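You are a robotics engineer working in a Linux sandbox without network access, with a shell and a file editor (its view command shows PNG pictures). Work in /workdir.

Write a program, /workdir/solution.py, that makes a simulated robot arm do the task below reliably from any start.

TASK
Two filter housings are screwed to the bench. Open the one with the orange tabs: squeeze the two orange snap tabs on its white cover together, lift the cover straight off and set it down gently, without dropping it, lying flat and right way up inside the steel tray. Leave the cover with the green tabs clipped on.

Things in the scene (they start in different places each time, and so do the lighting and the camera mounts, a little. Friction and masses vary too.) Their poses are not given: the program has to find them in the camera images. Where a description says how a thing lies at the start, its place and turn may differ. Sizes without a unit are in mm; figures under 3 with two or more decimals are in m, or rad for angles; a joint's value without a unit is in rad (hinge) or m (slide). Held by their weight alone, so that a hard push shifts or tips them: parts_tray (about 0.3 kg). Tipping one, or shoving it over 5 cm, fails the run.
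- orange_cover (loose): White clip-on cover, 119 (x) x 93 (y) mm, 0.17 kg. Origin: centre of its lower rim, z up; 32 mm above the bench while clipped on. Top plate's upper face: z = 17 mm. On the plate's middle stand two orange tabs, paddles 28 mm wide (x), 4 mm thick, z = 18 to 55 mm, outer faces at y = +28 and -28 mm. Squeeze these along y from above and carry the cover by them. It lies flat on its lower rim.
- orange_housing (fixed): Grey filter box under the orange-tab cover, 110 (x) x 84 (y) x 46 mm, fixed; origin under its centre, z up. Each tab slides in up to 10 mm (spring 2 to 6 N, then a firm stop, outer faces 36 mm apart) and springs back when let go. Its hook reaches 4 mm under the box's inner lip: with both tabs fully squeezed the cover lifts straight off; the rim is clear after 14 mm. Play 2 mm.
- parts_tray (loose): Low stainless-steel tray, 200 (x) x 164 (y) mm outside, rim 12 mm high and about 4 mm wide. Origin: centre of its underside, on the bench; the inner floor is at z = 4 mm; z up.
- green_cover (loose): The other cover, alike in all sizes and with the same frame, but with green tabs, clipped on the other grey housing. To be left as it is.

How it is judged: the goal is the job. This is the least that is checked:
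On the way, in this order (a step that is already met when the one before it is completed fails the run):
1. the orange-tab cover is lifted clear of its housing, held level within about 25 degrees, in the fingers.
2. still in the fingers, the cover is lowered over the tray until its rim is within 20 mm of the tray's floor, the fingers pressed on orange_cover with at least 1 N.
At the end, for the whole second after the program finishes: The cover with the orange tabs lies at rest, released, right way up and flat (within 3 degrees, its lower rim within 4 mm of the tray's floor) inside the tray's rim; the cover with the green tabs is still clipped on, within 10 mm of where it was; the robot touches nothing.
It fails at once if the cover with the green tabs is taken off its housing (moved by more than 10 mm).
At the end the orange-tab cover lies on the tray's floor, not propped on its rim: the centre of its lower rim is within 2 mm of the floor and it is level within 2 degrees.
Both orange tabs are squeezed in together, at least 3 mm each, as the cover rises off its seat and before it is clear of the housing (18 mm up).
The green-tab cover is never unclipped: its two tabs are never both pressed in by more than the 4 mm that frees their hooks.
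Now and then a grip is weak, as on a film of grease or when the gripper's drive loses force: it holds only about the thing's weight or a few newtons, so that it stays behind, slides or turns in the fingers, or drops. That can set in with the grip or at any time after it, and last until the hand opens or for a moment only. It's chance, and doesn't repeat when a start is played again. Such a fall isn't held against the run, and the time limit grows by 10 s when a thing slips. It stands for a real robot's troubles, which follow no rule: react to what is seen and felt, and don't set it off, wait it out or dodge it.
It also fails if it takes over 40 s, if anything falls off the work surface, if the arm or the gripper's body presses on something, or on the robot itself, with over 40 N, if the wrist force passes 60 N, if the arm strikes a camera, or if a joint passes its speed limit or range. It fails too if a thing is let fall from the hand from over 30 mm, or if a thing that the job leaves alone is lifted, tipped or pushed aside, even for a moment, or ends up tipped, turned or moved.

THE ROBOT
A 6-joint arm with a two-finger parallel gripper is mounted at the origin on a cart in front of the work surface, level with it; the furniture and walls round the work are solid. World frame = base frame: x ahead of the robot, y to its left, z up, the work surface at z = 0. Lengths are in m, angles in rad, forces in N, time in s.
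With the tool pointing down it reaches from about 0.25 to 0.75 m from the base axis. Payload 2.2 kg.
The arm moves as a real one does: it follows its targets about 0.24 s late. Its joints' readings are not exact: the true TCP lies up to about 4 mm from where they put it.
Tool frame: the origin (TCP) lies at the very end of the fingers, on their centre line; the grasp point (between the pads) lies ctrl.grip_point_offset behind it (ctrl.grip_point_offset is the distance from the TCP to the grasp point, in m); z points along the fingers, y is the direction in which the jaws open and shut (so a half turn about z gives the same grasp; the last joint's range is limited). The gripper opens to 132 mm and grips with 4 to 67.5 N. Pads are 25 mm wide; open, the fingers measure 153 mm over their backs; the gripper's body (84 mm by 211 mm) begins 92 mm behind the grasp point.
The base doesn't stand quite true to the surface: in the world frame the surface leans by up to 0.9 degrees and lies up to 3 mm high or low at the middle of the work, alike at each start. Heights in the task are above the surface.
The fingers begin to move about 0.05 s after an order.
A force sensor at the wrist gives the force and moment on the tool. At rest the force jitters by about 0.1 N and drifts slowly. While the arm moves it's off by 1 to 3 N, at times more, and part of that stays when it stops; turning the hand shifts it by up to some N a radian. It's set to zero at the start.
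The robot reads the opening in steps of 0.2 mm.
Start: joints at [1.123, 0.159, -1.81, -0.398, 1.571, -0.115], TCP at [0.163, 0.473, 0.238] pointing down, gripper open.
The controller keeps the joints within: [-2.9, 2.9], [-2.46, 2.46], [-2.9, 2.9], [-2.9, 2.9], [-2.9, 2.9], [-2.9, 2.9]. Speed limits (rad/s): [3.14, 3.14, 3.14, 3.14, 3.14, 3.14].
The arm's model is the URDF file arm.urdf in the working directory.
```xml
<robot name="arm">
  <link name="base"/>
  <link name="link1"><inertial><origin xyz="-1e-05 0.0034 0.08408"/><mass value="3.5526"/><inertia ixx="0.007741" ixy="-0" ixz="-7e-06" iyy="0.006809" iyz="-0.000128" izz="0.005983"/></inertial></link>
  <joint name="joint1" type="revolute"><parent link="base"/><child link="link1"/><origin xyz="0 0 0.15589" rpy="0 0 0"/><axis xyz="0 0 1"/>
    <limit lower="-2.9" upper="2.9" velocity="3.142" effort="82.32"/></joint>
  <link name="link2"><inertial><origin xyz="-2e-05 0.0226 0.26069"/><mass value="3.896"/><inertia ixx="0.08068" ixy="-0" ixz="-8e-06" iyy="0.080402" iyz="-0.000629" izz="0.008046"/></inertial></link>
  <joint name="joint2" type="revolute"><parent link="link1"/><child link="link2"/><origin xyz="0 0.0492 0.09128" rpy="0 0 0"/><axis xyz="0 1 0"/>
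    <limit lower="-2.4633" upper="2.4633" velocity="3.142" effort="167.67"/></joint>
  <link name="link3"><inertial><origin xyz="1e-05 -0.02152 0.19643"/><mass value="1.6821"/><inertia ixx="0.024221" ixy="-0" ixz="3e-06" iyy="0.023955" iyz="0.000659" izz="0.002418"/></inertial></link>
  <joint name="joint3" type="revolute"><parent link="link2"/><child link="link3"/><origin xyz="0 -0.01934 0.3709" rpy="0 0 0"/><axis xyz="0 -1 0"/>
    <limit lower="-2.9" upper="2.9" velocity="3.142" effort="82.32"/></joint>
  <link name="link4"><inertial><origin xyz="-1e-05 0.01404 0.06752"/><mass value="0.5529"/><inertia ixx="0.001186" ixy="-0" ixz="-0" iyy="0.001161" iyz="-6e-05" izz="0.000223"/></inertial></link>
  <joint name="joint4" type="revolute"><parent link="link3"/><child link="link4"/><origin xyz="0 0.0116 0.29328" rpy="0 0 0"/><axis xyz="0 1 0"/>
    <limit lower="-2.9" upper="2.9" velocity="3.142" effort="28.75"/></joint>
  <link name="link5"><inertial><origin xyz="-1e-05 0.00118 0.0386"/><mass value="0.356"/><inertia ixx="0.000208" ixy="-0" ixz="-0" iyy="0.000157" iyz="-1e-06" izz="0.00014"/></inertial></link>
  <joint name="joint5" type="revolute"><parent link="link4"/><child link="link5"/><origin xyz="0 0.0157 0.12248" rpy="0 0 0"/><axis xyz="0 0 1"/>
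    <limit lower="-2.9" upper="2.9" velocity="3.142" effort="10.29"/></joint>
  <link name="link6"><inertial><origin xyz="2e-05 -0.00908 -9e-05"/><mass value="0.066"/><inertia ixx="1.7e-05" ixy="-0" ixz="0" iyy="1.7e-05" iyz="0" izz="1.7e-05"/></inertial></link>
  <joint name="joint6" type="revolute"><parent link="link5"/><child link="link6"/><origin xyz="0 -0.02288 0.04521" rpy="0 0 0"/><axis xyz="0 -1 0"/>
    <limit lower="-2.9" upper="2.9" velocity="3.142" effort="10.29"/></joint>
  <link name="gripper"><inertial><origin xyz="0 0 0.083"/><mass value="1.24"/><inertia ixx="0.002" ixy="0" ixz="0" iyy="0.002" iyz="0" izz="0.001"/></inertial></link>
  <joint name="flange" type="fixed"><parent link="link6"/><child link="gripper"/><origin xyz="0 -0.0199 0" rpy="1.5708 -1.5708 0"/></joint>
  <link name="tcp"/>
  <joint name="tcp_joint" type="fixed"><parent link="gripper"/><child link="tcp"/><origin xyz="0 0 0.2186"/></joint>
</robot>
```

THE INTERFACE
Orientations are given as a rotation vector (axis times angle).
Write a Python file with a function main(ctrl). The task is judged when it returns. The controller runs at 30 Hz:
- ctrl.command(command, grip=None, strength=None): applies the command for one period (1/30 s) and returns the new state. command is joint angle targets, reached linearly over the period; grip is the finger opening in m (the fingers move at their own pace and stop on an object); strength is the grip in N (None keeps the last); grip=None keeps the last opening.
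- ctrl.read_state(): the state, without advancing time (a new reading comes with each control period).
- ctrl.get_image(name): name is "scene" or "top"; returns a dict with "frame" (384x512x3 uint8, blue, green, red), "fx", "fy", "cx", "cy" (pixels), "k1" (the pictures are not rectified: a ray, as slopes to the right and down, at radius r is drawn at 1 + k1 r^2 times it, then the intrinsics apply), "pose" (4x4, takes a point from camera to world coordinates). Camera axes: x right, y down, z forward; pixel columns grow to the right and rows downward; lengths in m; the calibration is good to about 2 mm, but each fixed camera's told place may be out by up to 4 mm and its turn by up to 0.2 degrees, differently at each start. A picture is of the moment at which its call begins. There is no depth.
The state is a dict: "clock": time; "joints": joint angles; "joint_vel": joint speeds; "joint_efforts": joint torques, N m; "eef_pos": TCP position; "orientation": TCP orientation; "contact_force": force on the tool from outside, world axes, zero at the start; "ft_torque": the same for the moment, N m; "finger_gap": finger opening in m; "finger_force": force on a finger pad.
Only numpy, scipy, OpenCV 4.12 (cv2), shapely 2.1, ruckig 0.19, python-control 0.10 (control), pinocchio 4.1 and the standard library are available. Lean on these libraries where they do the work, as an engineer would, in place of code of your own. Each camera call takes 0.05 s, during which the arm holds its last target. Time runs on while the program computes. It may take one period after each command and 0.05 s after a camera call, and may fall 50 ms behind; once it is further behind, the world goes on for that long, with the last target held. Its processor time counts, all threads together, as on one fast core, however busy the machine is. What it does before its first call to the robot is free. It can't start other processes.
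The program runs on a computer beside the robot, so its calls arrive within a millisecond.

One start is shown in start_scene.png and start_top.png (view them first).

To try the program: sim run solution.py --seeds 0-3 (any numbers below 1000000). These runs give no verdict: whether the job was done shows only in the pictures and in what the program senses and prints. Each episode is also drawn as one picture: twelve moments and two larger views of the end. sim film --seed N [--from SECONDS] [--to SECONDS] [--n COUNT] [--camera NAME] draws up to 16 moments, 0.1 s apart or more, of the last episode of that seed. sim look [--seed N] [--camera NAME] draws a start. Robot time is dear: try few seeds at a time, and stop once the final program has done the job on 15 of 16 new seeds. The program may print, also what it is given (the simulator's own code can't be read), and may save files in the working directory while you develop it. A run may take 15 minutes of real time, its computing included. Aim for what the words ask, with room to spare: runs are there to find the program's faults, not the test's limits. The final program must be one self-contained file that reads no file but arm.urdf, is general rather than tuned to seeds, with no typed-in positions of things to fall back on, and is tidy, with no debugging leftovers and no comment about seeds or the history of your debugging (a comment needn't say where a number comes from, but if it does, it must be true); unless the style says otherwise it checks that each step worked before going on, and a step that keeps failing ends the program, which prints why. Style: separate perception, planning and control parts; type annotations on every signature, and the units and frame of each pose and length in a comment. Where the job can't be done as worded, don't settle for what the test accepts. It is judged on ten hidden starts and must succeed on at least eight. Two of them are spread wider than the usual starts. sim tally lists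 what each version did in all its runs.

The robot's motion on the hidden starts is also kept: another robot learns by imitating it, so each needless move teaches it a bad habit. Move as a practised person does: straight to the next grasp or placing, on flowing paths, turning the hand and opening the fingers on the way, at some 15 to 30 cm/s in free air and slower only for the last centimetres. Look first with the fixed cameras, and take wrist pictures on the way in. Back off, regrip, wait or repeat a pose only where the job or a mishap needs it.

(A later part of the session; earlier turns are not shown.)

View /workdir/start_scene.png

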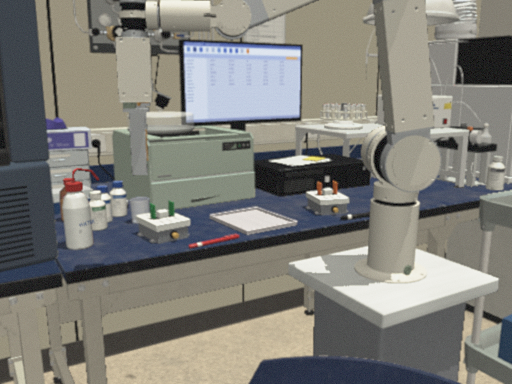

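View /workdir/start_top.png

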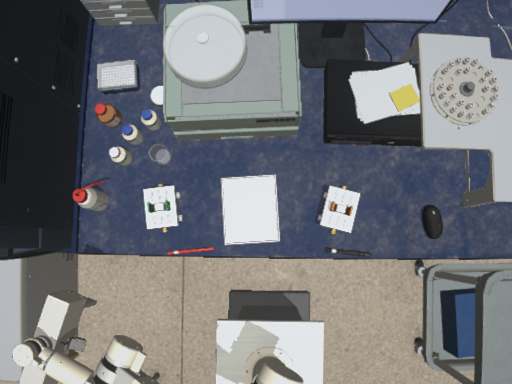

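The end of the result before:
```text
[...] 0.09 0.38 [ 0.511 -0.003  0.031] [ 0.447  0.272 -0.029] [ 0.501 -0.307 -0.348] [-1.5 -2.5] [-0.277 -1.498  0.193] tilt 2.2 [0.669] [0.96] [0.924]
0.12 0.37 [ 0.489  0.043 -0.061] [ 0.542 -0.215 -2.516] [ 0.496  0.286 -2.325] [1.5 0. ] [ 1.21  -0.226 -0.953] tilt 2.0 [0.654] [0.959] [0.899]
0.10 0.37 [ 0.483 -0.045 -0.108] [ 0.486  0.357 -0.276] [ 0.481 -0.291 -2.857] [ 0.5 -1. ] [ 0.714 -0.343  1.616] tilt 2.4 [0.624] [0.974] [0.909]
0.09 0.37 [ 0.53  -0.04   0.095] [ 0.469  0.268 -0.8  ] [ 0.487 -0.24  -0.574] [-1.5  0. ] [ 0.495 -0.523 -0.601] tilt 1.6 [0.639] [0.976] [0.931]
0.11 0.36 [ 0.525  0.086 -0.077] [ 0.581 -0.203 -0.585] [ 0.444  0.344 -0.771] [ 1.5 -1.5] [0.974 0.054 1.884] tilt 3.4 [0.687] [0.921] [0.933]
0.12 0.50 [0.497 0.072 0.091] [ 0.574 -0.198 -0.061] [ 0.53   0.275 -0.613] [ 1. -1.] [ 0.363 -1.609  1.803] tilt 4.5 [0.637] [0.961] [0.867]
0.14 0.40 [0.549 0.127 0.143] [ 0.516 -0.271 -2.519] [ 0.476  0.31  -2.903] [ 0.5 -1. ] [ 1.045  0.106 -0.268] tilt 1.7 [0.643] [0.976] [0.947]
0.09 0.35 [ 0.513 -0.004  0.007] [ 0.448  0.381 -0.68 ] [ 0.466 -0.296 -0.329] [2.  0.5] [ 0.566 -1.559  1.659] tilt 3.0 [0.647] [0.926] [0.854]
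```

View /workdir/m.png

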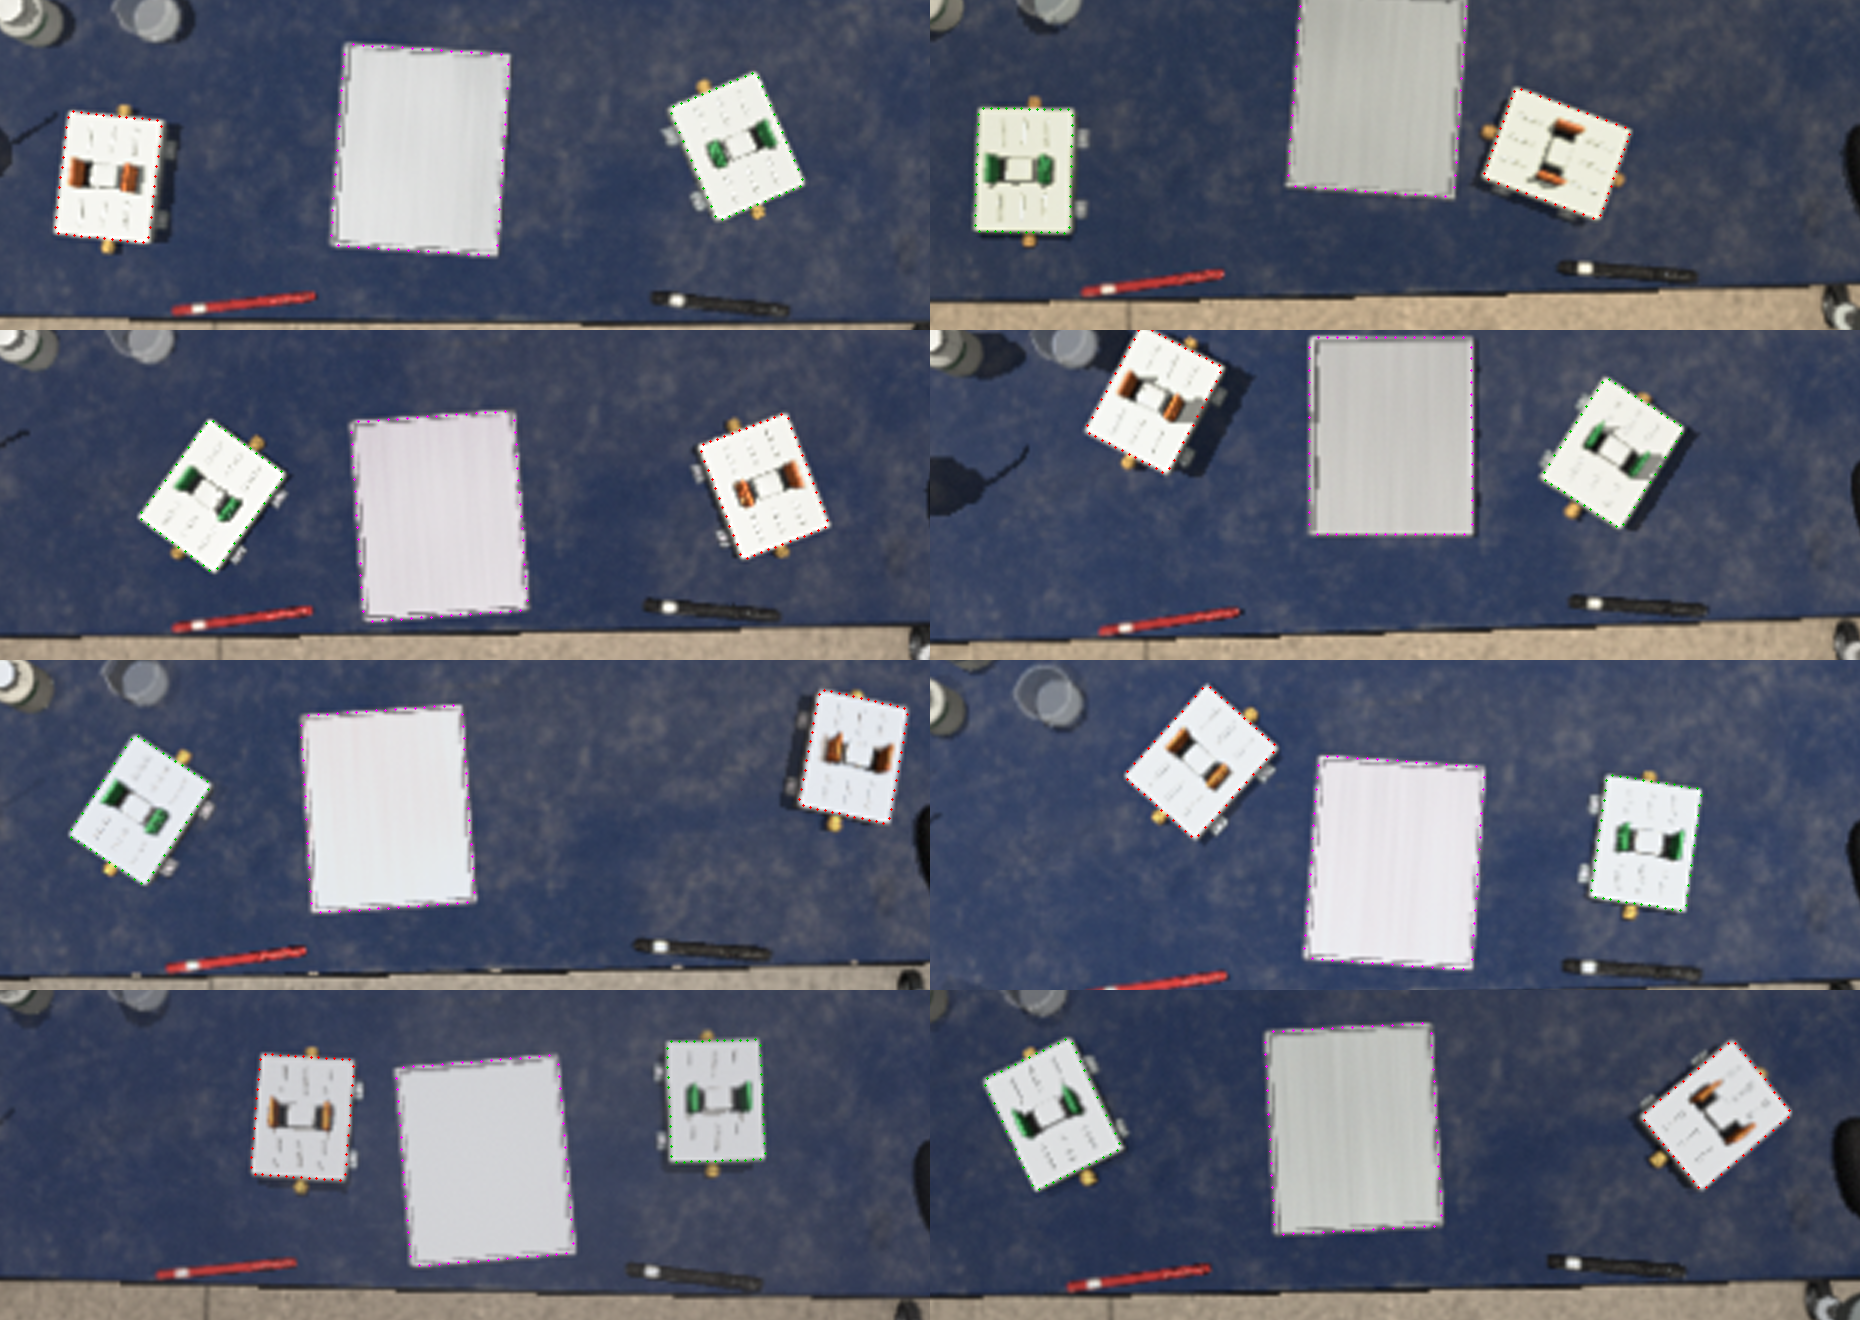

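```bash
cd /workdir; cat > p_plan.py <<'E'
# ------------------------------------------------------------------ planning

DT = 1.0 / 30.0       # control period, s
CRUISE_SPEED = 0.28   # m/s
ACCELERATION = 0.7    # m/s^2, along and across the path
TURN_RATE = 1.3       # rad/s, of the hand
JOINT_LIMITS = np.array([2.9, 2.46, 2.9, 2.9, 2.9, 2.9])  # rad
TOOL_IN_COVER = Rotation.from_rotvec([np.pi, 0.0, 0.0])   # fingers down, jaws along the cover's y
GRASP_Z = 0.028       # cover frame, m: the fingertips, clear of the plate and well down the tabs


class Kinematics:
    """Forward and inverse kinematics of the TCP."""

    def __init__(self) -> None:
        self.model = pin.buildModelFromUrdf("arm.urdf")
        self.data = self.model.createData()
        self.tcp = self.model.getFrameId("tcp")

    def forward(self, joints: Array) -> Pose:
        """The tool's pose (world) at joints (rad)."""
        pin.framesForwardKinematics(self.model, self.data, joints)
        frame = self.data.oMf[self.tcp]
        return Pose(frame.translation.copy(), Rotation.from_matrix(frame.rotation))

    def inverse(self, tool: Pose, near: Array) -> Array:
        """The joints (rad) next to near that put the tool at its pose (world)."""
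        target = pin.SE3(tool.rot.as_matrix(), tool.pos)
        joints = near.copy()
        for _ in range(30):
            pin.framesForwardKinematics(self.model, self.data, joints)
            error = pin.log6(self.data.oMf[self.tcp].actInv(target)).vector
            if np.linalg.norm(error) < 1e-6 and np.all(np.abs(joints) < JOINT_LIMITS):
                return joints
            jacobian = pin.computeFrameJacobian(self.model, self.data, joints, self.tcp)
            joints += np.linalg.solve(jacobian.T @ jacobian + 1e-6 * np.eye(6), jacobian.T @ error)
        raise JobFailed(f"the arm cannot reach {np.round(tool.pos, 3)}")


def tool_on(cover: Pose, hand: Pose) -> Pose:
    """The tool pose (world) that grips a cover at this pose, the one with less turn from hand."""
    pos = cover.pos + cover.rot.apply(GRASP_Z * UP)
    options = [Pose(pos, cover.rot * Rotation.from_rotvec(turn * UP) * TOOL_IN_COVER)
               for turn in (0.0, np.pi)]
    # With the tool pointing down, the last joint's angle is the TCP's bearing less the tool's yaw.
    bearing = np.arctan2(pos[1], pos[0])
    usable = [tool for tool in options if np.cos(bearing - tool.yaw) > np.cos(2.4)]
    return min(usable, key=lambda tool: (hand.rot.inv() * tool.rot).magnitude())


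def rounded(corners: list[Array], cuts: list[tuple[float, float]]) -> Array:
    """Close-set points along a polyline (world, m), each bend cut by (before, after) lengths (m)."""
    points = [corners[0]]
    for before, corner, after, (cut_in, cut_out) in zip(corners, corners[1:], corners[2:], cuts):
        a, b = (corner + (end - corner) * min(1.0, cut / (np.linalg.norm(end - corner) + 1e-9))
                for end, cut in ((before, cut_in), (after, cut_out)))
        points += [(1 - u) ** 2 * a + 2 * u * (1 - u) * corner + u ** 2 * b for u in np.linspace(0, 1, 40)]
    points = np.array(points + [corners[-1]])
    travel = np.concatenate([[0.0], np.cumsum(np.linalg.norm(np.diff(points, axis=0), axis=1))])
    even = np.linspace(0.0, travel[-1], max(int(travel[-1] / 0.001), 5))
    return np.column_stack([np.interp(even, travel, axis) for axis in points.T])


def timed(path: Array, start: Rotation, goal: Rotation, steady: tuple[float, float],
          slow: Callable[[Array, Array], Array], end_speed: float = 0.0) -> list[Pose]:
    """Tool poses (world), one a period, along evenly spaced path points (world, m).

    The hand turns from start to goal, except over the first and last steady lengths (m).
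    slow gives a speed limit (m/s) from the distances (m) gone and to go.
    """
    step = np.linalg.norm(np.diff(path, axis=0), axis=1).mean()
    gone = np.arange(len(path)) * step
    phase = np.clip((gone - steady[0]) / max(gone[-1] - sum(steady), 0.01), 0.0, 1.0)
    turned = phase ** 2 * (3 - 2 * phase)
    turn_per_m = np.gradient(turned, step) * (start.inv() * goal).magnitude()
    curvature = np.linalg.norm(np.gradient(np.gradient(path, step, axis=0), step, axis=0), axis=1)
    speed = np.minimum.reduce([np.minimum(slow(gone, gone[-1] - gone), CRUISE_SPEED),
                               np.sqrt(ACCELERATION / (curvature + 1e-9)),
                               TURN_RATE / (turn_per_m + 1e-9)])
    speed[0], speed[-1] = 0.0, end_speed
    gain = 2 * ACCELERATION * gone
    squared = np.minimum(np.minimum.accumulate(speed ** 2 - gain) + gain,
                         np.minimum.accumulate((speed ** 2 + gain)[::-1])[::-1] - gain)
    speed = np.sqrt(np.maximum(squared, 0.0))
    times = np.concatenate([[0.0], np.cumsum(2 * step / (speed[1:] + speed[:-1]))])
    at = np.interp(np.arange(1, np.ceil(times[-1] / DT) + 1) * DT, times, gone)
    rots = Slerp([0, 1], Rotation.concatenate([start, goal]))(np.interp(at, gone, turned))
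    positions = np.column_stack([np.interp(at, gone, axis) for axis in path.T])
    return [Pose(pos, rot) for pos, rot in zip(positions, rots)]


E
cat p_head.py p_perc.py p_plan.py > exp.py; cat >> exp.py <<'E'
import pickle
def main(ctrl):
    kin=Kinematics(); s=ctrl.read_state(); q=[s['joints']]; log=[]; tgt=[kin.forward(q[0])]
    top=View(ctrl.get_image('top')); tr=find_tray(top); o=find_clipped_cover(top,ORANGE_HUES)
    def go(p,tag,grip=None,strength=None):
        q[0]=kin.inverse(p,q[0]); tgt[0]=p; s=ctrl.command(q[0],grip,strength); log.append((tag,p.pos,grip,s)); return s
    g=tool_on(o,tgt[0]); h=tgt[0]
    for p in timed(rounded([h.pos,g.pos+.1*UP,g.pos],[(0.12,0.05)]),h.rot,g.rot,(0,0.06),lambda a,b:0.04+2.5*b): go(p,'app',0.084,18)
    for i in range(15): go(g,'wait')
    for w in np.arange(0.084,0.030,-0.001):
        s=go(g,'sq',w)
        if np.linalg.norm(s['contact_force'])>14: break
    for i in range(8): s=go(g,'sq2')
    y=g.rot.apply([0,1,0])
    f0=[l for l in log if l[0]=='wait'][-1][3]['contact_force']
    for i in range(40):
        g=g.moved(y*np.clip((s['contact_force']-f0)@y*0.001,-.01,.01)*DT); s=go(g,'ctr',0.0)
    d=tool_on(tr.moved(UP*0.004),g); d2=d.moved(UP*0.012)
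    a=g.pos+UP*0.05; b=np.array([*d.pos[:2],a[2]])
    for p in timed(rounded([g.pos,a,b,d2.pos],[(0.025,0.05),(0.07,0.04)]),g.rot,d.rot,(0.05,0.03),lambda a,b:np.minimum(0.04+2.5*a,0.02+2.5*b),0.02): s=go(p,'car')
    f0=s['contact_force']
    for i in range(40):
        s=go(tgt[0].moved(-UP*0.02*DT),'dn')
        if s['contact_force'][2]-f0[2]>4: break
    for i in range(12): go(tgt[0],'hold')
    for i in range(15): go(tgt[0],'open',0.08)
    for i in range(30): go(tgt[0].moved(UP*0.003),'up')
    pickle.dump(log,open('log.pkl','wb'))
E
sim run exp.py --seeds 0; cat > pl.py <<'E'
import pickle,numpy as np,sys
np.set_printoptions(precision=1,suppress=True,linewidth=200,floatmode='fixed')
for i,(tag,p,g,s) in enumerate(pickle.load(open('log.pkl','rb'))):
    if tag in('app','car','up') and i%3: continue
    print(tag,'%.2f'%s['clock'],p*1e3,(s['eef_pos']-p)*1e3,g and round(g*1e3,1),'%.1f %.1f'%(s['finger_gap']*1e3,s['finger_force']),s['contact_force'],s['ft_torque']*100)
E
python pl.py; ls pics
```

```text
seed 0: ran (12.75 s)
  peaks (forces smoothed over 0.04 s; joint_speed as a share of its limit): {'wrist_N': 23.16, 'joint_speed': 0.29}
seed 0 drawn, picture: /workdir/pics/film_17_0.png
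1 run
app 0.08 [163.7 471.9 237.5] [-0.6  0.2  0.1] 84.0 132.3 0.0 [-0.1 -0.1  0.0] [0.1 0.1 0.2]
app 0.18 [168.9 470.2 236.2] [-5.8  1.9  1.4] 84.0 119.0 0.0 [0.0 0.1 0.0] [ 0.0  0.6 -0.3]
app 0.28 [180.8 466.4 233.3] [-17.1   5.6   4.3] 84.0 93.3 0.0 [-0.5 -0.4 -0.1] [1.3 5.2 0.6]
app 0.38 [199.2 460.4 228.8] [-29.9  10.5   9.4] 84.0 85.1 0.0 [-1.5  0.5  0.3] [2.2 8.0 0.1]
app 0.48 [223.6 452.4 222.8] [-42.2  16.5  16.0] 84.0 84.2 0.0 [-0.6  0.5  1.0] [4.3 6.6 0.2]
app 0.58 [249.6 443.9 216.5] [-51.1  19.2  17.5] 84.0 84.0 0.0 [-2.2  0.3 -0.7] [-0.1  7.0  1.8]
app 0.68 [275.2 435.6 210.2] [-55.2  20.6  18.2] 84.0 84.0 0.0 [-1.8  0.8  0.1] [1.5 4.0 0.1]
app 0.78 [298.6 428.0 204.5] [-54.8  20.6  17.9] 84.0 84.0 0.0 [-1.0  0.4  0.5] [1.9 0.4 0.5]
app 0.88 [320.8 420.7 199.1] [-53.7  18.6  15.5] 84.0 84.0 0.0 [-0.5 -0.7 -0.5] [-1.1 -2.0  0.5]
app 0.98 [342.6 413.6 193.7] [-53.2  16.6  13.2] 84.0 84.0 0.0 [-0.3 -0.8 -1.4] [-2.0 -1.8 -0.7]
app 1.08 [364.8 406.4 188.3] [-52.6  16.6  13.3] 84.0 84.0 0.0 [0.2 0.8 0.2] [-1.4 -1.9 -0.1]
app 1.18 [388.3 398.7 182.1] [-53.8  17.1  14.3] 84.0 84.0 0.0 [ 0.7 -0.4 -0.1] [-0.6 -1.4 -0.2]
app 1.28 [413.5 390.5 173.8] [-56.4  18.0  17.0] 84.0 84.0 0.0 [-0.7 -0.1  0.2] [-1.6 -0.2 -0.3]
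app 1.38 [437.8 382.6 163.2] [-57.0  18.5  21.5] 84.0 84.0 0.0 [1.2 1.1 0.1] [-1.4 -2.7 -0.7]
app 1.48 [457.0 376.3 151.1] [-51.9  17.1  25.7] 84.0 84.0 0.0 [ 1.1 -0.3  0.5] [-4.2 -3.6 -1.0]
app 1.58 [470.4 371.9 137.9] [-42.3  14.0  29.1] 84.0 84.0 0.0 [ 1.2 -0.1  0.4] [-4.0 -8.9 -1.8]
app 1.68 [478.3 369.4 123.2] [-30.8  10.0  32.3] 84.0 84.0 0.0 [ 1.0 -1.1 -0.1] [-6.6 -7.9 -1.5]
app 1.78 [480.4 368.7 107.5] [-18.2   5.6  35.1] 84.0 84.0 0.0 [ 0.2 -0.6  0.1] [-6.4 -8.7 -1.9]
app 1.88 [480.4 368.7  93.4] [-8.6  2.5 35.2] 84.0 84.0 0.0 [ 1.3 -1.4 -1.0] [-8.7 -5.7 -1.0]
app 1.98 [480.4 368.7  82.5] [-1.4  2.3 34.0] 84.0 84.0 0.0 [ 1.5 -0.9  0.2] [-3.3 -9.1 -1.5]
app 2.08 [480.4 368.7  74.0] [ 1.3  1.9 29.6] 84.0 84.0 0.0 [ 0.7 -0.9 -0.3] [-5.5 -3.2 -0.8]
app 2.18 [480.4 368.7  67.4] [ 1.9  1.4 24.3] 84.0 84.0 0.0 [ 0.4 -0.8 -0.3] [-5.1 -3.5 -0.9]
app 2.28 [480.4 368.7  62.2] [ 1.6  1.0 19.0] 84.0 84.0 0.0 [ 1.2  0.1 -0.1] [-3.0 -3.2 -0.8]
app 2.38 [480.4 368.7  60.0] [ 0.9  0.5 12.3] 84.0 84.0 0.0 [ 0.3 -0.9 -0.9] [-4.3 -1.5 -0.3]
wait 2.42 [480.4 368.7  60.0] [0.7 0.4 9.9] None 84.0 0.0 [ 0.8 -0.7 -0.5] [-4.8 -3.3 -0.9]
wait 2.45 [480.4 368.7  60.0] [0.6 0.3 7.8] None 84.0 0.0 [ 0.7 -0.4 -0.6] [-4.0 -3.5 -1.3]
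wait 2.48 [480.4 368.7  60.0] [0.4 0.2 6.0] None 84.0 0.0 [ 0.6 -1.1 -1.0] [-5.6 -3.9 -1.5]
wait 2.52 [480.4 368.7  60.0] [0.3 0.2 4.6] None 84.0 0.0 [ 0.6 -1.1 -0.7] [-4.8 -3.4 -1.2]
wait 2.55 [480.4 368.7  60.0] [0.3 0.1 3.5] None 84.0 0.0 [ 0.8 -0.9 -0.5] [-5.0 -3.3 -1.3]
wait 2.58 [480.4 368.7  60.0] [0.2 0.1 2.7] None 84.0 0.0 [ 1.0 -0.8 -0.3] [-3.9 -4.2 -1.6]
wait 2.62 [480.4 368.7  60.0] [0.2 0.1 2.1] None 84.0 0.0 [ 1.0 -0.8 -0.4] [-4.6 -3.2 -1.0]
wait 2.65 [480.4 368.7  60.0] [0.2 0.1 1.7] None 84.0 0.0 [ 1.1 -0.9 -0.4] [-4.5 -3.7 -2.0]
wait 2.68 [480.4 368.7  60.0] [0.3 0.1 1.4] None 84.0 0.0 [ 0.8 -0.9 -0.4] [-4.5 -3.4 -1.0]
wait 2.72 [480.4 368.7  60.0] [0.3 0.1 1.1] None 84.0 0.0 [ 0.8 -0.6 -0.6] [-4.7 -2.7 -1.1]
wait 2.75 [480.4 368.7  60.0] [0.3 0.1 1.0] None 84.0 0.0 [ 0.7 -0.8 -0.4] [-4.7 -2.7 -0.6]
wait 2.78 [480.4 368.7  60.0] [0.2 0.1 0.8] None 84.0 0.0 [ 0.9 -0.8 -0.6] [-4.0 -2.9 -1.3]
wait 2.82 [480.4 368.7  60.0] [0.2 0.1 0.7] None 84.0 0.0 [ 0.8 -0.9 -0.3] [-4.9 -3.0 -1.3]
wait 2.85 [480.4 368.7  60.0] [0.2 0.1 0.6] None 84.0 0.0 [ 0.7 -1.1 -0.2] [-5.3 -2.9 -1.2]
wait 2.88 [480.4 368.7  60.0] [0.2 0.1 0.5] None 84.0 0.0 [ 0.8 -1.0 -0.2] [-5.2 -3.6 -0.8]
sq 2.92 [480.4 368.7  60.0] [0.2 0.1 0.4] 84.0 84.0 0.0 [ 0.9 -0.9 -0.3] [-4.7 -2.6 -1.4]
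sq 2.95 [480.4 368.7  60.0] [0.2 0.1 0.3] 83.0 84.0 0.0 [ 0.9 -0.8 -0.1] [-4.6 -3.4 -1.1]
sq 2.98 [480.4 368.7  60.0] [0.1 0.1 0.3] 82.0 83.6 0.0 [ 0.9 -0.8 -0.1] [-4.5 -3.0 -1.2]
sq 3.02 [480.4 368.7  60.0] [0.1 0.0 0.2] 81.0 83.1 0.0 [ 0.8 -1.0 -0.1] [-4.4 -3.4 -0.7]
sq 3.05 [480.4 368.7  60.0] [0.1 0.0 0.2] 80.0 82.2 0.0 [ 1.0 -0.9 -0.3] [-4.5 -3.9 -1.3]
sq 3.08 [480.4 368.7  60.0] [0.1 0.0 0.2] 79.0 81.3 0.0 [ 1.2 -0.8 -0.3] [-4.5 -4.5 -1.1]
sq 3.12 [480.4 368.7  60.0] [0.1 0.0 0.1] 78.0 80.3 0.0 [ 1.1 -0.8 -0.4] [-4.6 -3.9 -1.7]
sq 3.15 [480.4 368.7  60.0] [0.1 0.0 0.1] 77.0 79.4 0.0 [ 1.1 -0.9 -0.5] [-5.0 -4.2 -1.3]
sq 3.18 [480.4 368.7  60.0] [0.1 0.0 0.1] 76.0 78.3 0.0 [ 1.1 -0.9 -0.4] [-5.1 -4.4 -1.3]
sq 3.22 [480.4 368.7  60.0] [0.1 0.0 0.1] 75.0 77.4 0.0 [ 1.1 -0.9 -0.2] [-4.4 -4.1 -1.3]
sq 3.25 [480.4 368.7  60.0] [0.0 0.0 0.1] 74.0 76.3 0.0 [ 1.1 -1.0 -0.2] [-4.7 -3.6 -1.9]
sq 3.28 [480.4 368.7  60.0] [ 0.0 -0.0  0.1] 73.0 75.4 0.0 [ 1.0 -0.9 -0.2] [-4.4 -4.6 -1.2]
sq 3.32 [480.4 368.7  60.0] [ 0.0 -0.0  0.1] 72.0 74.5 0.0 [ 1.0 -0.9 -0.2] [-4.5 -4.1 -1.4]
sq 3.35 [480.4 368.7  60.0] [ 0.0 -0.0  0.0] 71.0 73.4 0.0 [ 1.0 -0.9 -0.1] [-5.2 -3.7 -0.9]
sq 3.38 [480.4 368.7  60.0] [ 0.0 -0.0  0.0] 70.0 72.5 0.0 [ 1.0 -0.9 -0.3] [-4.5 -3.3 -1.1]
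sq 3.42 [480.4 368.7  60.0] [ 0.0 -0.0  0.0] 69.0 71.4 0.0 [ 1.0 -0.9 -0.2] [-4.6 -3.6 -1.1]
sq 3.45 [480.4 368.7  60.0] [ 0.0 -0.0  0.0] 68.0 70.5 0.0 [ 1.0 -0.9 -0.2] [-5.0 -3.4 -1.3]
sq 3.48 [480.4 368.7  60.0] [ 0.0 -0.0  0.0] 67.0 69.4 0.0 [ 0.9 -0.9 -0.2] [-4.6 -3.9 -0.9]
sq 3.52 [480.4 368.7  60.0] [ 0.0 -0.0  0.0] 66.0 68.4 0.0 [ 0.9 -0.9 -0.2] [-4.2 -3.6 -1.3]
sq 3.55 [480.4 368.7  60.0] [ 0.0 -0.0  0.0] 65.0 67.3 0.0 [ 1.0 -0.9 -0.2] [-4.6 -3.7 -1.1]
sq 3.58 [480.4 368.7  60.0] [ 0.0 -0.0  0.0] 64.0 66.4 0.0 [ 0.9 -0.9 -0.2] [-4.1 -3.1 -0.9]
sq 3.62 [480.4 368.7  60.0] [ 0.0 -0.0  0.0] 63.0 65.3 0.0 [ 0.9 -0.8 -0.2] [-4.4 -3.2 -1.3]
sq 3.65 [480.4 368.7  60.0] [ 0.0 -0.0  0.0] 62.0 64.4 0.0 [ 0.9 -0.8 -0.2] [-4.2 -4.1 -0.9]
sq 3.68 [480.4 368.7  60.0] [ 0.0 -0.0  0.0] 61.0 63.3 0.0 [ 0.9 -0.8 -0.2] [-4.6 -3.1 -0.5]
sq 3.72 [480.4 368.7  60.0] [ 0.0 -0.1  0.0] 60.0 62.4 0.2 [ 1.1 -2.0 -0.3] [-24.5  -6.3  -0.4]
sq 3.75 [480.4 368.7  60.0] [ 0.0 -0.0 -0.0] 59.0 61.5 0.1 [ 0.6 -0.8 -0.4] [-7.5  0.4 -0.5]
sq 3.78 [480.4 368.7  60.0] [ 0.0 -0.0 -0.0] 58.0 60.4 0.1 [ 0.7 -1.1 -0.2] [-9.8 -0.0 -0.7]
sq 3.82 [480.4 368.7  60.0] [ 0.0 -0.0 -0.0] 57.0 59.5 0.1 [ 0.9 -1.0 -0.1] [-9.5 -1.1 -2.1]
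sq 3.85 [480.4 368.7  60.0] [ 0.0 -0.1 -0.0] 56.0 58.4 1.1 [ 0.3 -2.5  1.0] [-50.9   7.5  -0.6]
sq 3.88 [480.4 368.7  60.0] [ 0.0 -0.1 -0.0] 55.0 57.5 1.2 [ 0.3 -3.3  1.1] [-62.9  13.0  -1.1]
sq 3.92 [480.4 368.7  60.0] [ 0.0 -0.1 -0.0] 54.0 56.4 1.3 [ 0.1 -3.4  1.0] [-66.8  15.2  -1.1]
sq 3.95 [480.4 368.7  60.0] [ 0.0 -0.1 -0.0] 53.0 55.4 1.4 [-0.1 -3.4  1.2] [-69.8  15.7  -0.9]
sq 3.98 [480.4 368.7  60.0] [ 0.0 -0.2 -0.0] 52.0 54.4 1.5 [-0.2 -3.8  1.5] [-77.0  20.1  -1.0]
sq 4.02 [480.4 368.7  60.0] [ 0.0 -0.1  0.0] 51.0 53.4 2.6 [ 0.1 -1.4  1.5] [-29.1   5.6   0.2]
sq 4.05 [480.4 368.7  60.0] [ 0.1 -0.1  0.0] 50.0 52.5 2.8 [ 0.6 -1.4  1.1] [-26.4   1.7  -0.3]
sq 4.08 [480.4 368.7  60.0] [ 0.0 -0.0  0.0] 49.0 51.4 3.0 [ 0.7 -1.4  1.1] [-26.8  -1.9  -0.4]
sq 4.12 [480.4 368.7  60.0] [ 0.1 -0.1  0.0] 48.0 50.5 3.2 [ 0.5 -1.8  1.4] [-29.9   4.9  -0.5]
sq 4.15 [480.4 368.7  60.0] [ 0.0 -0.1  0.0] 47.0 49.4 3.4 [ 0.5 -1.4  1.4] [-27.9   1.0  -0.6]
sq 4.18 [480.4 368.7  60.0] [ 0.1 -0.1  0.0] 46.0 48.5 3.6 [ 0.5 -1.6  1.4] [-28.5   2.7  -0.5]
sq 4.22 [480.4 368.7  60.0] [ 0.1 -0.1  0.0] 45.0 47.4 3.8 [ 0.6 -1.6  1.6] [-28.9   4.3  -0.5]
sq 4.25 [480.4 368.7  60.0] [ 0.1 -0.0  0.0] 44.0 46.5 4.0 [ 0.6 -1.5  1.6] [-27.1   2.4  -0.5]
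sq 4.28 [480.4 368.7  60.0] [ 0.1 -0.1  0.0] 43.0 45.6 4.2 [ 0.5 -1.6  1.6] [-27.5   4.7  -0.8]
sq 4.32 [480.4 368.7  60.0] [ 0.1 -0.0  0.0] 42.0 44.5 4.4 [ 0.5 -1.5  1.7] [-27.4   4.6  -0.9]
sq 4.35 [480.4 368.7  60.0] [ 0.1 -0.0  0.0] 41.0 43.6 4.6 [ 0.5 -1.6  1.8] [-27.3   4.7  -0.9]
sq 4.38 [480.4 368.7  60.0] [ 0.1 -0.0  0.0] 40.0 42.5 4.8 [ 0.4 -1.7  1.9] [-27.1   5.8  -0.2]
sq 4.42 [480.4 368.7  60.0] [ 0.1 -0.0  0.1] 39.0 41.5 5.0 [ 0.4 -1.5  2.0] [-26.6   5.6  -0.4]
sq 4.45 [480.4 368.7  60.0] [ 0.1 -0.0  0.1] 38.0 40.4 5.2 [ 0.4 -1.6  2.0] [-26.2   6.5  -0.4]
sq 4.48 [480.4 368.7  60.0] [ 0.1 -0.0  0.1] 37.0 39.5 5.4 [ 0.3 -1.6  2.2] [-26.2   7.5  -0.1]
sq 4.52 [480.4 368.7  60.0] [ 0.1 -0.0  0.1] 36.0 38.4 5.6 [ 0.3 -1.6  2.2] [-25.7   7.0  -0.5]
sq 4.55 [480.4 368.7  60.0] [ 0.1 -0.3  0.1] 35.0 37.5 8.7 [-3.1 -6.7  6.4] [-153.8   88.2    0.6]
sq 4.58 [480.4 368.7  60.0] [ 0.3 -0.7  0.0] 34.0 36.6 10.7 [ -4.8 -10.1   8.8] [-232.1  124.1    2.1]
sq2 4.62 [480.4 368.7  60.0] [ 0.6 -1.1  0.0] None 35.7 12.0 [ -6.0 -12.3  11.8] [-278.0  149.2    2.7]
sq2 4.65 [480.4 368.7  60.0] [ 0.7 -1.3  0.1] None 35.0 18.2 [ -5.0 -10.3  13.6] [-234.6  136.9    3.1]
sq2 4.68 [480.4 368.7  60.0] [ 0.8 -1.3  0.1] None 35.0 18.1 [-5.5 -9.5 13.7] [-211.0  139.7    2.8]
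sq2 4.72 [480.4 368.7  60.0] [ 0.8 -1.3  0.1] None 35.0 18.1 [-5.3 -9.3 13.7] [-210.3  140.5    3.1]
sq2 4.75 [480.4 368.7  60.0] [ 0.8 -1.3  0.1] None 35.0 18.1 [-5.3 -9.4 13.8] [-211.8  139.3    3.2]
sq2 4.78 [480.4 368.7  60.0] [ 0.8 -1.3  0.1] None 35.0 18.1 [-5.4 -9.4 13.7] [-212.3  138.5    3.0]
sq2 4.82 [480.4 368.7  60.0] [ 0.8 -1.3  0.1] None 35.0 18.1 [-5.3 -9.3 13.7] [-211.7  139.9    3.2]
sq2 4.85 [480.4 368.7  60.0] [ 0.8 -1.3  0.1] None 35.0 18.1 [-5.3 -9.4 13.7] [-211.8  139.5    2.8]
ctr 4.88 [480.4 368.4  60.0] [ 0.8 -1.0  0.1] 0.0 35.0 18.1 [-5.4 -9.3 13.8] [-211.4  139.1    2.8]
ctr 4.92 [480.3 368.1  60.0] [ 0.8 -0.7  0.1] 0.0 35.0 18.1 [-5.3 -9.3 13.8] [-211.6  139.6    3.6]
ctr 4.95 [480.3 367.8  60.0] [ 0.9 -0.4  0.1] 0.0 35.0 18.1 [-5.3 -9.3 13.7] [-212.4  139.4    3.1]
ctr 4.98 [480.3 367.5  60.0] [ 0.9 -0.1  0.1] 0.0 35.0 18.1 [-5.3 -9.3 13.7] [-211.8  139.6    3.6]
ctr 5.02 [480.3 367.2  60.0] [0.9 0.2 0.1] 0.0 35.0 18.1 [-5.4 -9.4 13.8] [-211.4  139.1    3.4]
ctr 5.05 [480.2 366.9  60.0] [0.9 0.5 0.1] 0.0 35.0 18.1 [-5.4 -9.4 13.8] [-211.7  139.6    3.2]
ctr 5.08 [480.2 366.6  60.0] [1.0 0.8 0.1] 0.0 35.0 18.1 [-5.0 -9.1 13.9] [-207.3  134.3    3.0]
ctr 5.12 [480.2 366.3  60.0] [1.0 1.0 0.1] 0.0 35.1 18.0 [-5.6 -8.2 14.5] [-182.6  138.9    3.2]
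ctr 5.15 [480.1 366.1  60.0] [1.2 1.2 0.1] 0.0 35.0 18.0 [-4.6 -6.6 13.4] [-142.1  117.4    4.1]
ctr 5.18 [480.1 365.9  60.0] [1.3 1.4 0.1] 0.0 35.0 18.1 [-4.0 -5.6 13.1] [-114.4  107.1    4.3]
ctr 5.22 [480.1 365.7  60.0] [1.4 1.6 0.1] 0.0 35.0 18.1 [-3.7 -4.8 13.5] [-93.9 103.5   4.4]
ctr 5.25 [480.1 365.6  60.0] [1.4 1.7 0.1] 0.0 35.0 18.0 [-3.9 -4.8 14.1] [-93.5 106.0   5.0]
ctr 5.28 [480.1 365.4  60.0] [1.4 1.8 0.1] 0.0 35.1 18.1 [-4.0 -4.4 15.2] [-89.8 114.8   5.2]
ctr 5.32 [480.1 365.3  60.0] [1.5 1.9 0.1] 0.0 35.1 18.1 [-3.9 -4.0 15.5] [-82.8 112.5   5.8]
ctr 5.35 [480.1 365.2  60.0] [1.5 2.0 0.1] 0.0 35.1 18.1 [-4.0 -3.5 16.3] [-77.8 113.2   6.4]
ctr 5.38 [480.0 365.1  60.0] [1.5 2.1 0.1] 0.0 35.1 18.1 [-4.0 -3.2 16.8] [-71.2 115.3   7.2]
ctr 5.42 [480.0 365.0  60.0] [1.6 2.2 0.0] 0.0 35.1 18.1 [-4.1 -3.1 17.1] [-66.4 116.1   7.1]
ctr 5.45 [480.0 364.9  60.0] [1.6 2.3 0.0] 0.0 35.1 18.1 [-4.1 -3.0 17.7] [-62.4 117.4   7.5]
ctr 5.48 [480.0 364.9  60.0] [1.6 2.4 0.0] 0.0 35.1 18.1 [-4.0 -2.8 18.0] [-58.1 117.4   6.5]
ctr 5.52 [480.0 364.8  60.0] [1.7 2.4 0.0] 0.0 35.1 18.1 [-4.1 -2.7 18.4] [-53.6 118.1   5.3]
ctr 5.55 [480.0 364.7  60.0] [1.7 2.5 0.0] 0.0 35.1 18.1 [-4.0 -2.4 18.8] [-50.7 119.0   5.4]
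ctr 5.58 [480.0 364.6  60.0] [1.7 2.5 0.0] 0.0 35.1 18.1 [-4.0 -2.3 18.9] [-47.3 119.8   5.5]
ctr 5.62 [480.0 364.6  60.0] [1.7 2.6 0.0] 0.0 35.1 18.1 [-4.1 -2.1 19.3] [-43.6 119.9   4.9]
ctr 5.65 [480.0 364.5  60.0] [1.7 2.6 0.0] 0.0 35.1 18.1 [-4.2 -1.9 19.5] [-40.8 120.3   4.7]
ctr 5.68 [480.0 364.5  60.0] [1.7 2.7 0.0] 0.0 35.1 18.1 [-4.0 -1.9 19.7] [-38.9 120.5   4.5]
ctr 5.72 [480.0 364.5  60.0] [1.8 2.7 0.0] 0.0 35.1 18.1 [-3.9 -1.8 19.7] [-36.2 120.4   3.8]
ctr 5.75 [480.0 364.4  60.0] [1.8 2.8 0.0] 0.0 35.1 18.1 [-3.9 -1.7 20.0] [-34.6 120.5   4.2]
ctr 5.78 [480.0 364.4  60.0] [1.8 2.8 0.0] 0.0 35.1 18.1 [-4.0 -1.6 20.2] [-32.5 121.1   4.6]
ctr 5.82 [480.0 364.3  60.0] [1.8 2.8 0.0] 0.0 35.1 18.1 [-4.0 -1.4 20.3] [-30.1 121.7   3.6]
ctr 5.85 [480.0 364.3  60.0] [1.8 2.9 0.0] 0.0 35.1 18.1 [-4.0 -1.4 20.4] [-28.7 121.8   4.0]
ctr 5.88 [480.0 364.3  60.0] [1.8 2.9 0.0] 0.0 35.1 18.1 [-4.0 -1.3 20.6] [-26.6 121.8   3.3]
ctr 5.92 [480.0 364.3  60.0] [1.8 2.9 0.0] 0.0 35.1 18.1 [-3.9 -1.3 20.7] [-25.4 122.2   3.4]
ctr 5.95 [480.0 364.2  60.0] [1.8 2.9 0.0] 0.0 35.1 18.1 [-3.9 -1.2 20.8] [-24.5 122.2   2.9]
ctr 5.98 [480.0 364.2  60.0] [1.8 2.9 0.0] 0.0 35.1 18.1 [-3.9 -1.0 20.7] [-21.3 119.7   3.0]
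ctr 6.02 [480.0 364.2  60.0] [1.8 2.9 0.1] 0.0 35.1 18.1 [-2.4  0.2 17.4] [ 6.6 81.6  3.0]
ctr 6.05 [480.0 364.2  60.0] [1.8 2.9 0.1] 0.0 35.1 18.1 [-1.2  1.0 16.5] [28.1 54.0  2.6]
ctr 6.08 [480.0 364.3  60.0] [1.8 2.8 0.1] 0.0 35.1 18.1 [-1.5  1.0 16.3] [23.3 62.0  2.9]
ctr 6.12 [480.0 364.4  60.0] [1.8 2.8 0.1] 0.0 35.1 18.1 [-1.7  0.9 16.4] [22.0 66.9  3.3]
ctr 6.15 [480.0 364.4  60.0] [1.8 2.7 0.1] 0.0 35.1 18.1 [-1.7  0.8 16.6] [20.9 67.2  3.1]
ctr 6.18 [480.0 364.5  60.0] [1.8 2.7 0.1] 0.0 35.1 18.1 [-1.8  0.8 16.7] [21.1 68.1  2.7]
car 6.28 [480.0 364.5  63.0] [ 1.8  2.7 -3.0] None 35.1 18.1 [-1.9  0.8 16.6] [20.0 68.2  3.4]
car 6.38 [480.0 364.5  68.4] [ 1.7  2.5 -8.3] None 35.0 18.0 [0.9 0.4 6.2] [16.5  6.8 -0.4]
car 6.48 [480.0 364.5  75.4] [  0.4   1.2 -15.1] None 34.8 18.0 [ 0.7 -0.7 -1.1] [ -3.3 -10.2  -0.6]
car 6.58 [480.0 364.5  84.3] [ -1.8  -0.7 -21.4] None 34.8 18.0 [ 0.5 -0.7 -2.7] [ -0.9 -10.9  -0.6]
car 6.68 [480.3 362.0  94.9] [ -2.2   1.5 -24.5] None 34.8 18.0 [ 6.3  3.9 -3.6] [ 117.3 -130.7   -0.8]
car 6.78 [481.2 353.0 103.3] [ -4.0   9.4 -24.6] None 34.8 18.0 [-0.1 -1.2 -2.3] [-5.6  0.5 -0.2]
car 6.88 [483.0 336.3 108.5] [ -5.1  22.5 -20.2] None 34.8 18.0 [ 1.1 -0.2 -1.1] [ 3.5 -2.5 -1.3]
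car 6.98 [485.4 313.4 110.0] [-2.8 38.9 -9.6] None 34.8 18.0 [ 1.1  0.5 -0.6] [ 8.8 -5.9 -1.1]
car 7.08 [488.3 285.8 110.0] [-2.6 52.0 -2.3] None 34.8 18.0 [ 1.1  0.5 -0.3] [ 9.2 -6.3 -1.2]
car 7.18 [491.3 258.0 110.0] [-5.8 57.4 -1.8] None 34.8 18.0 [ 0.0  0.1 -1.7] [-0.2  1.6 -1.2]
car 7.28 [494.3 230.1 110.0] [-6.2 60.4 -0.9] None 34.8 18.0 [ 0.8 -0.8 -2.1] [-2.0 -4.5 -1.2]
car 7.38 [497.2 202.3 110.0] [-6.1 61.9 -0.2] None 34.8 18.0 [ 0.8 -0.5 -1.6] [-3.1 -5.1 -1.3]
car 7.48 [500.2 174.4 110.0] [-6.1 62.5  0.0] None 34.8 18.0 [ 0.6 -0.2 -1.8] [-3.5 -4.6 -1.1]
car 7.58 [503.1 146.6 110.0] [-6.1 62.8  0.1] None 34.8 18.0 [ 1.6 -0.7 -2.4] [-3.9 -5.0 -1.6]
car 7.68 [506.1 118.9 109.2] [-6.2 62.9  1.0] None 34.8 18.0 [-0.2 -0.8 -1.6] [-3.8 -3.9 -0.9]
car 7.78 [508.5  95.9 104.9] [-5.6 58.2  5.2] None 34.8 18.0 [ 1.0 -0.2 -1.9] [-4.8 -3.4 -1.5]
car 7.88 [510.2  79.7  96.7] [-4.4 48.1 12.1] None 34.8 18.0 [ 0.7 -0.6 -0.6] [-9.4 -2.9 -0.4]
car 7.98 [511.2  70.7  85.8] [-2.8 34.5 20.5] None 34.8 18.0 [-0.2 -1.8 -2.0] [-12.6  -2.0  -0.8]
car 8.08 [511.5  67.6  75.2] [-0.2 20.5 27.1] None 34.8 18.0 [ 0.9 -1.1 -0.7] [-13.3  -4.1  -0.7]
car 8.18 [511.6  67.2  66.5] [ 0.6  9.7 26.7] None 34.8 18.0 [ 0.7 -1.2 -1.5] [-13.1  -3.1  -0.9]
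car 8.28 [511.6  67.2  59.8] [ 0.8  3.6 23.7] None 34.8 18.0 [ 1.0 -1.1 -2.0] [-8.4 -2.4 -0.9]
car 8.38 [511.6  67.2  54.5] [ 1.1  1.0 19.9] None 34.8 18.0 [ 0.3 -1.1 -1.2] [-5.5 -2.3 -0.3]
car 8.48 [511.6  67.2  50.4] [ 0.7  0.3 15.0] None 34.8 18.0 [ 0.7 -1.2 -1.6] [-5.2 -3.4 -0.5]
car 8.58 [511.6  67.2  47.2] [ 0.3  0.1 11.0] None 34.8 18.0 [ 0.7 -0.9 -2.6] [-4.7 -2.8 -1.5]
car 8.68 [511.6  67.2  44.7] [0.1 0.1 8.2] None 34.8 18.0 [ 0.7 -1.0 -2.3] [-4.5 -2.7 -0.5]
dn 8.78 [511.6  67.2  43.3] [0.1 0.1 5.7] None 34.8 18.0 [ 1.3 -0.8 -1.8] [-4.1 -3.7 -1.3]
dn 8.82 [511.6  67.2  42.7] [0.0 0.1 5.3] None 34.8 18.0 [ 0.5 -0.5 -2.3] [-3.2 -2.7 -0.8]
dn 8.85 [511.6  67.2  42.0] [0.0 0.1 5.1] None 34.8 18.0 [ 0.4 -0.6 -2.0] [-3.4 -3.0 -1.1]
dn 8.88 [511.6  67.2  41.3] [0.0 0.1 4.9] None 34.8 18.0 [ 0.6 -0.6 -2.1] [-3.6 -2.9 -1.5]
dn 8.92 [511.6  67.2  40.7] [0.0 0.1 4.8] None 34.8 18.0 [ 0.6 -0.9 -1.5] [-4.5 -3.0 -1.2]
dn 8.95 [511.6  67.2  40.0] [0.1 0.1 4.8] None 34.8 18.0 [-0.0 -1.3 -1.8] [-5.1 -2.2 -1.0]
dn 8.98 [511.6  67.2  39.3] [0.1 0.1 4.8] None 34.8 18.0 [ 0.5 -1.2 -1.4] [-4.4 -3.0 -1.3]
dn 9.02 [511.6  67.2  38.7] [0.1 0.1 4.8] None 34.8 18.0 [ 0.3 -1.1 -1.6] [-5.1 -1.5 -0.9]
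dn 9.05 [511.6  67.2  38.0] [0.1 0.1 4.7] None 34.8 18.0 [ 0.2 -1.3 -1.9] [-4.7 -2.4 -0.6]
dn 9.08 [511.6  67.2  37.3] [0.1 0.1 4.7] None 34.8 18.0 [ 0.1 -1.2 -1.5] [-5.1 -1.1 -0.5]
dn 9.12 [511.6  67.2  36.7] [0.1 0.1 4.7] None 34.8 18.0 [ 0.5 -1.1 -1.6] [-5.1 -3.0 -1.2]
dn 9.15 [511.6  67.2  36.0] [0.1 0.1 4.7] None 34.8 18.0 [ 0.9 -0.7 -1.6] [-2.9 -3.3 -0.9]
dn 9.18 [511.6  67.2  35.3] [0.1 0.1 4.6] None 34.8 18.0 [ 0.7 -0.9 -1.4] [-3.8 -3.1 -1.3]
dn 9.22 [511.6  67.2  34.7] [0.1 0.1 4.6] None 34.8 18.0 [ 0.5 -1.2 -1.8] [-4.3 -2.7 -1.0]
dn 9.25 [511.6  67.2  34.0] [0.0 0.1 4.6] None 34.8 18.0 [ 0.7 -0.9 -1.4] [-4.2 -2.6 -1.4]
dn 9.28 [511.6  67.2  33.3] [0.0 0.1 4.6] None 34.8 18.0 [ 0.8 -0.9 -1.3] [-3.4 -3.8 -0.7]
dn 9.32 [511.6  67.2  32.7] [0.0 0.1 4.6] None 34.8 18.0 [ 0.8 -0.7 -1.6] [-3.1 -2.9 -0.6]
dn 9.35 [511.6  67.2  32.0] [0.0 0.1 4.6] None 34.8 18.0 [ 1.3 -0.7 -1.9] [-3.8 -4.9 -1.2]
dn 9.38 [511.6  67.2  31.3] [0.0 0.1 4.5] None 34.8 18.0 [ 0.9 -0.7 -1.9] [-4.0 -3.3 -1.1]
dn 9.42 [511.6  67.2  30.7] [0.0 0.1 4.5] None 34.8 18.0 [ 0.6 -1.0 -1.8] [-5.6 -1.9 -1.1]
dn 9.45 [511.6  67.2  30.0] [0.0 0.1 4.5] None 34.8 18.0 [ 0.6 -0.8 -1.6] [-4.7 -2.6 -0.3]
dn 9.48 [511.6  67.2  29.3] [0.0 0.1 4.5] None 34.8 18.0 [ 1.0 -1.0 -1.8] [-5.4 -4.5 -1.7]
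dn 9.52 [511.6  67.2  28.7] [0.0 0.1 4.5] None 34.8 18.1 [ 0.6 -0.9 -1.8] [-4.8 -1.6 -1.1]
dn 9.55 [511.6  67.2  28.0] [0.6 0.1 5.1] None 35.0 18.1 [-0.2 -0.7  7.3] [-1.7 32.1 -0.7]
hold 9.58 [511.6  67.2  28.0] [1.3 0.1 5.0] None 35.0 18.1 [-0.8 -0.8  9.2] [-2.9 47.5 -0.6]
hold 9.62 [511.6  67.2  28.0] [1.9 0.2 5.0] None 35.0 18.0 [-1.6 -1.0 13.4] [-4.2 78.4 -1.1]
hold 9.65 [511.6  67.2  28.0] [2.4 0.2 4.9] None 35.1 18.1 [-2.5 -1.5 15.6] [-7.8 90.6 -0.5]
hold 9.68 [511.6  67.2  28.0] [2.9 0.2 4.9] None 35.1 18.1 [-2.7 -1.4 17.4] [-9.5 95.3 -0.7]
hold 9.72 [511.6  67.2  28.0] [3.3 0.2 4.8] None 35.1 18.1 [-3.1 -1.3 18.6] [-11.9 100.0  -0.6]
hold 9.75 [511.6  67.2  28.0] [3.6 0.2 4.8] None 35.1 18.0 [-3.0 -1.2 19.7] [ -9.3 102.2  -0.3]
hold 9.78 [511.6  67.2  28.0] [3.8 0.2 4.8] None 35.1 18.0 [-3.2 -1.2 20.7] [-11.3 105.6  -0.9]
hold 9.82 [511.6  67.2  28.0] [4.0 0.2 4.7] None 35.1 18.2 [-3.3 -1.3 21.3] [-14.3 108.7  -0.7]
hold 9.85 [511.6  67.2  28.0] [4.1 0.2 4.7] None 35.1 18.1 [-3.5 -1.1 22.4] [-12.2 114.7  -0.6]
hold 9.88 [511.6  67.2  28.0] [4.3 0.2 4.7] None 35.1 18.0 [-3.4 -1.3 21.7] [-11.5 106.5  -0.3]
hold 9.92 [511.6  67.2  28.0] [4.3 0.2 4.7] None 35.1 18.1 [-3.8 -1.0 23.0] [-10.5 116.3  -0.9]
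hold 9.95 [511.6  67.2  28.0] [4.4 0.2 4.7] None 35.1 18.1 [-3.9 -1.2 22.8] [-14.6 115.6  -1.3]
open 9.98 [511.6  67.2  28.0] [4.4 0.2 4.7] 80.0 35.1 18.1 [-4.0 -1.3 23.1] [-14.2 116.2  -0.3]
open 10.02 [511.6  67.2  28.0] [4.4 0.2 4.5] 80.0 36.2 5.7 [ 1.8 -0.7 10.0] [-11.1 -40.3   1.4]
open 10.05 [511.6  67.2  28.0] [4.2 0.2 4.1] 80.0 41.4 4.5 [ 2.2 -0.5  8.7] [-10.5 -34.7   1.7]
open 10.08 [511.6  67.2  28.0] [3.8 0.2 3.5] 80.0 48.7 3.0 [ 1.6 -0.5  4.7] [ -9.0 -26.8   0.6]
open 10.12 [511.6  67.2  28.0] [3.6 0.2 3.1] 80.0 57.1 0.1 [ 2.2 -0.1  1.3] [  4.8 -14.2  -1.5]
open 10.15 [511.6  67.2  28.0] [3.0 0.2 2.4] 80.0 65.9 0.0 [ 1.2 -0.5 -0.1] [-4.2 -4.2 -1.0]
open 10.18 [511.6  67.2  28.0] [2.4 0.2 1.8] 80.0 73.0 0.0 [ 0.5 -0.5 -0.6] [-3.7  0.6 -1.0]
open 10.22 [511.6  67.2  28.0] [1.9 0.1 1.3] 80.0 76.5 0.0 [ 0.4 -1.0 -0.3] [-5.5 -1.3 -1.2]
open 10.25 [511.6  67.2  28.0] [1.4 0.1 0.8] 80.0 78.3 0.0 [ 0.3 -0.9 -0.2] [-4.9 -0.6 -1.3]
open 10.28 [511.6  67.2  28.0] [1.0 0.1 0.6] 80.0 79.1 0.0 [ 0.7 -1.2 -0.3] [-5.0 -1.9 -1.3]
open 10.32 [511.6  67.2  28.0] [0.9 0.1 0.4] 80.0 79.6 0.0 [ 0.8 -1.2 -0.0] [-5.8 -2.9 -1.1]
open 10.35 [511.6  67.2  28.0] [0.7 0.1 0.3] 80.0 79.8 0.0 [ 0.8 -1.1 -0.0] [-4.6 -2.8 -1.2]
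open 10.38 [511.6  67.2  28.0] [0.6 0.1 0.3] 80.0 80.0 0.0 [ 0.6 -0.9 -0.0] [-4.4 -2.8 -1.0]
open 10.42 [511.6  67.2  28.0] [0.5 0.1 0.2] 80.0 80.0 0.0 [ 0.7 -0.8  0.1] [-4.4 -3.1 -0.5]
open 10.45 [511.6  67.2  28.0] [0.4 0.1 0.1] 80.0 80.0 0.0 [ 0.7 -0.6 -0.2] [-3.2 -2.8 -1.0]
up 10.48 [511.6  67.2  31.0] [ 0.3  0.1 -2.9] None 80.0 0.0 [ 0.9 -0.6 -0.1] [-3.7 -3.1 -0.8]
up 10.58 [511.6  67.2  40.0] [ -0.5   0.1 -12.5] None 80.0 0.0 [ 1.0 -0.8  0.5] [-3.8 -5.5 -0.5]
up 10.68 [511.6  67.2  49.0] [ -3.3  -0.2 -21.4] None 80.0 0.0 [ 1.1 -0.9 -0.7] [-3.8 -3.3 -1.1]
up 10.78 [511.6  67.2  58.0] [ -4.6  -0.5 -24.1] None 80.0 0.0 [-0.3 -1.2 -0.6] [-3.7  0.1 -1.5]
up 10.88 [511.6  67.2  67.0] [ -3.3  -0.5 -23.2] None 80.0 0.0 [ 0.8 -0.9  0.1] [-3.9 -3.8 -0.5]
up 10.98 [511.6  67.2  76.0] [ -1.4  -0.4 -21.6] None 80.0 0.0 [ 1.0 -1.2 -0.2] [-4.9 -4.5 -0.9]
up 11.08 [511.6  67.2  85.0] [ -0.6  -0.4 -21.0] None 80.0 0.0 [ 0.7 -1.2 -0.9] [-4.7 -3.1 -1.1]
up 11.18 [511.6  67.2  94.0] [ -0.3  -0.4 -20.7] None 80.0 0.0 [ 0.4 -0.6 -0.8] [-4.3 -3.3 -1.4]
up 11.28 [511.6  67.2 103.0] [ -0.1  -0.4 -20.6] None 80.0 0.0 [ 0.4 -0.8 -0.2] [-4.4 -2.7 -1.0]
up 11.38 [511.6  67.2 112.0] [ -0.1  -0.4 -20.6] None 80.0 0.0 [ 0.5 -0.8 -0.1] [-3.2 -2.1 -1.2]
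film_17_0.png
```

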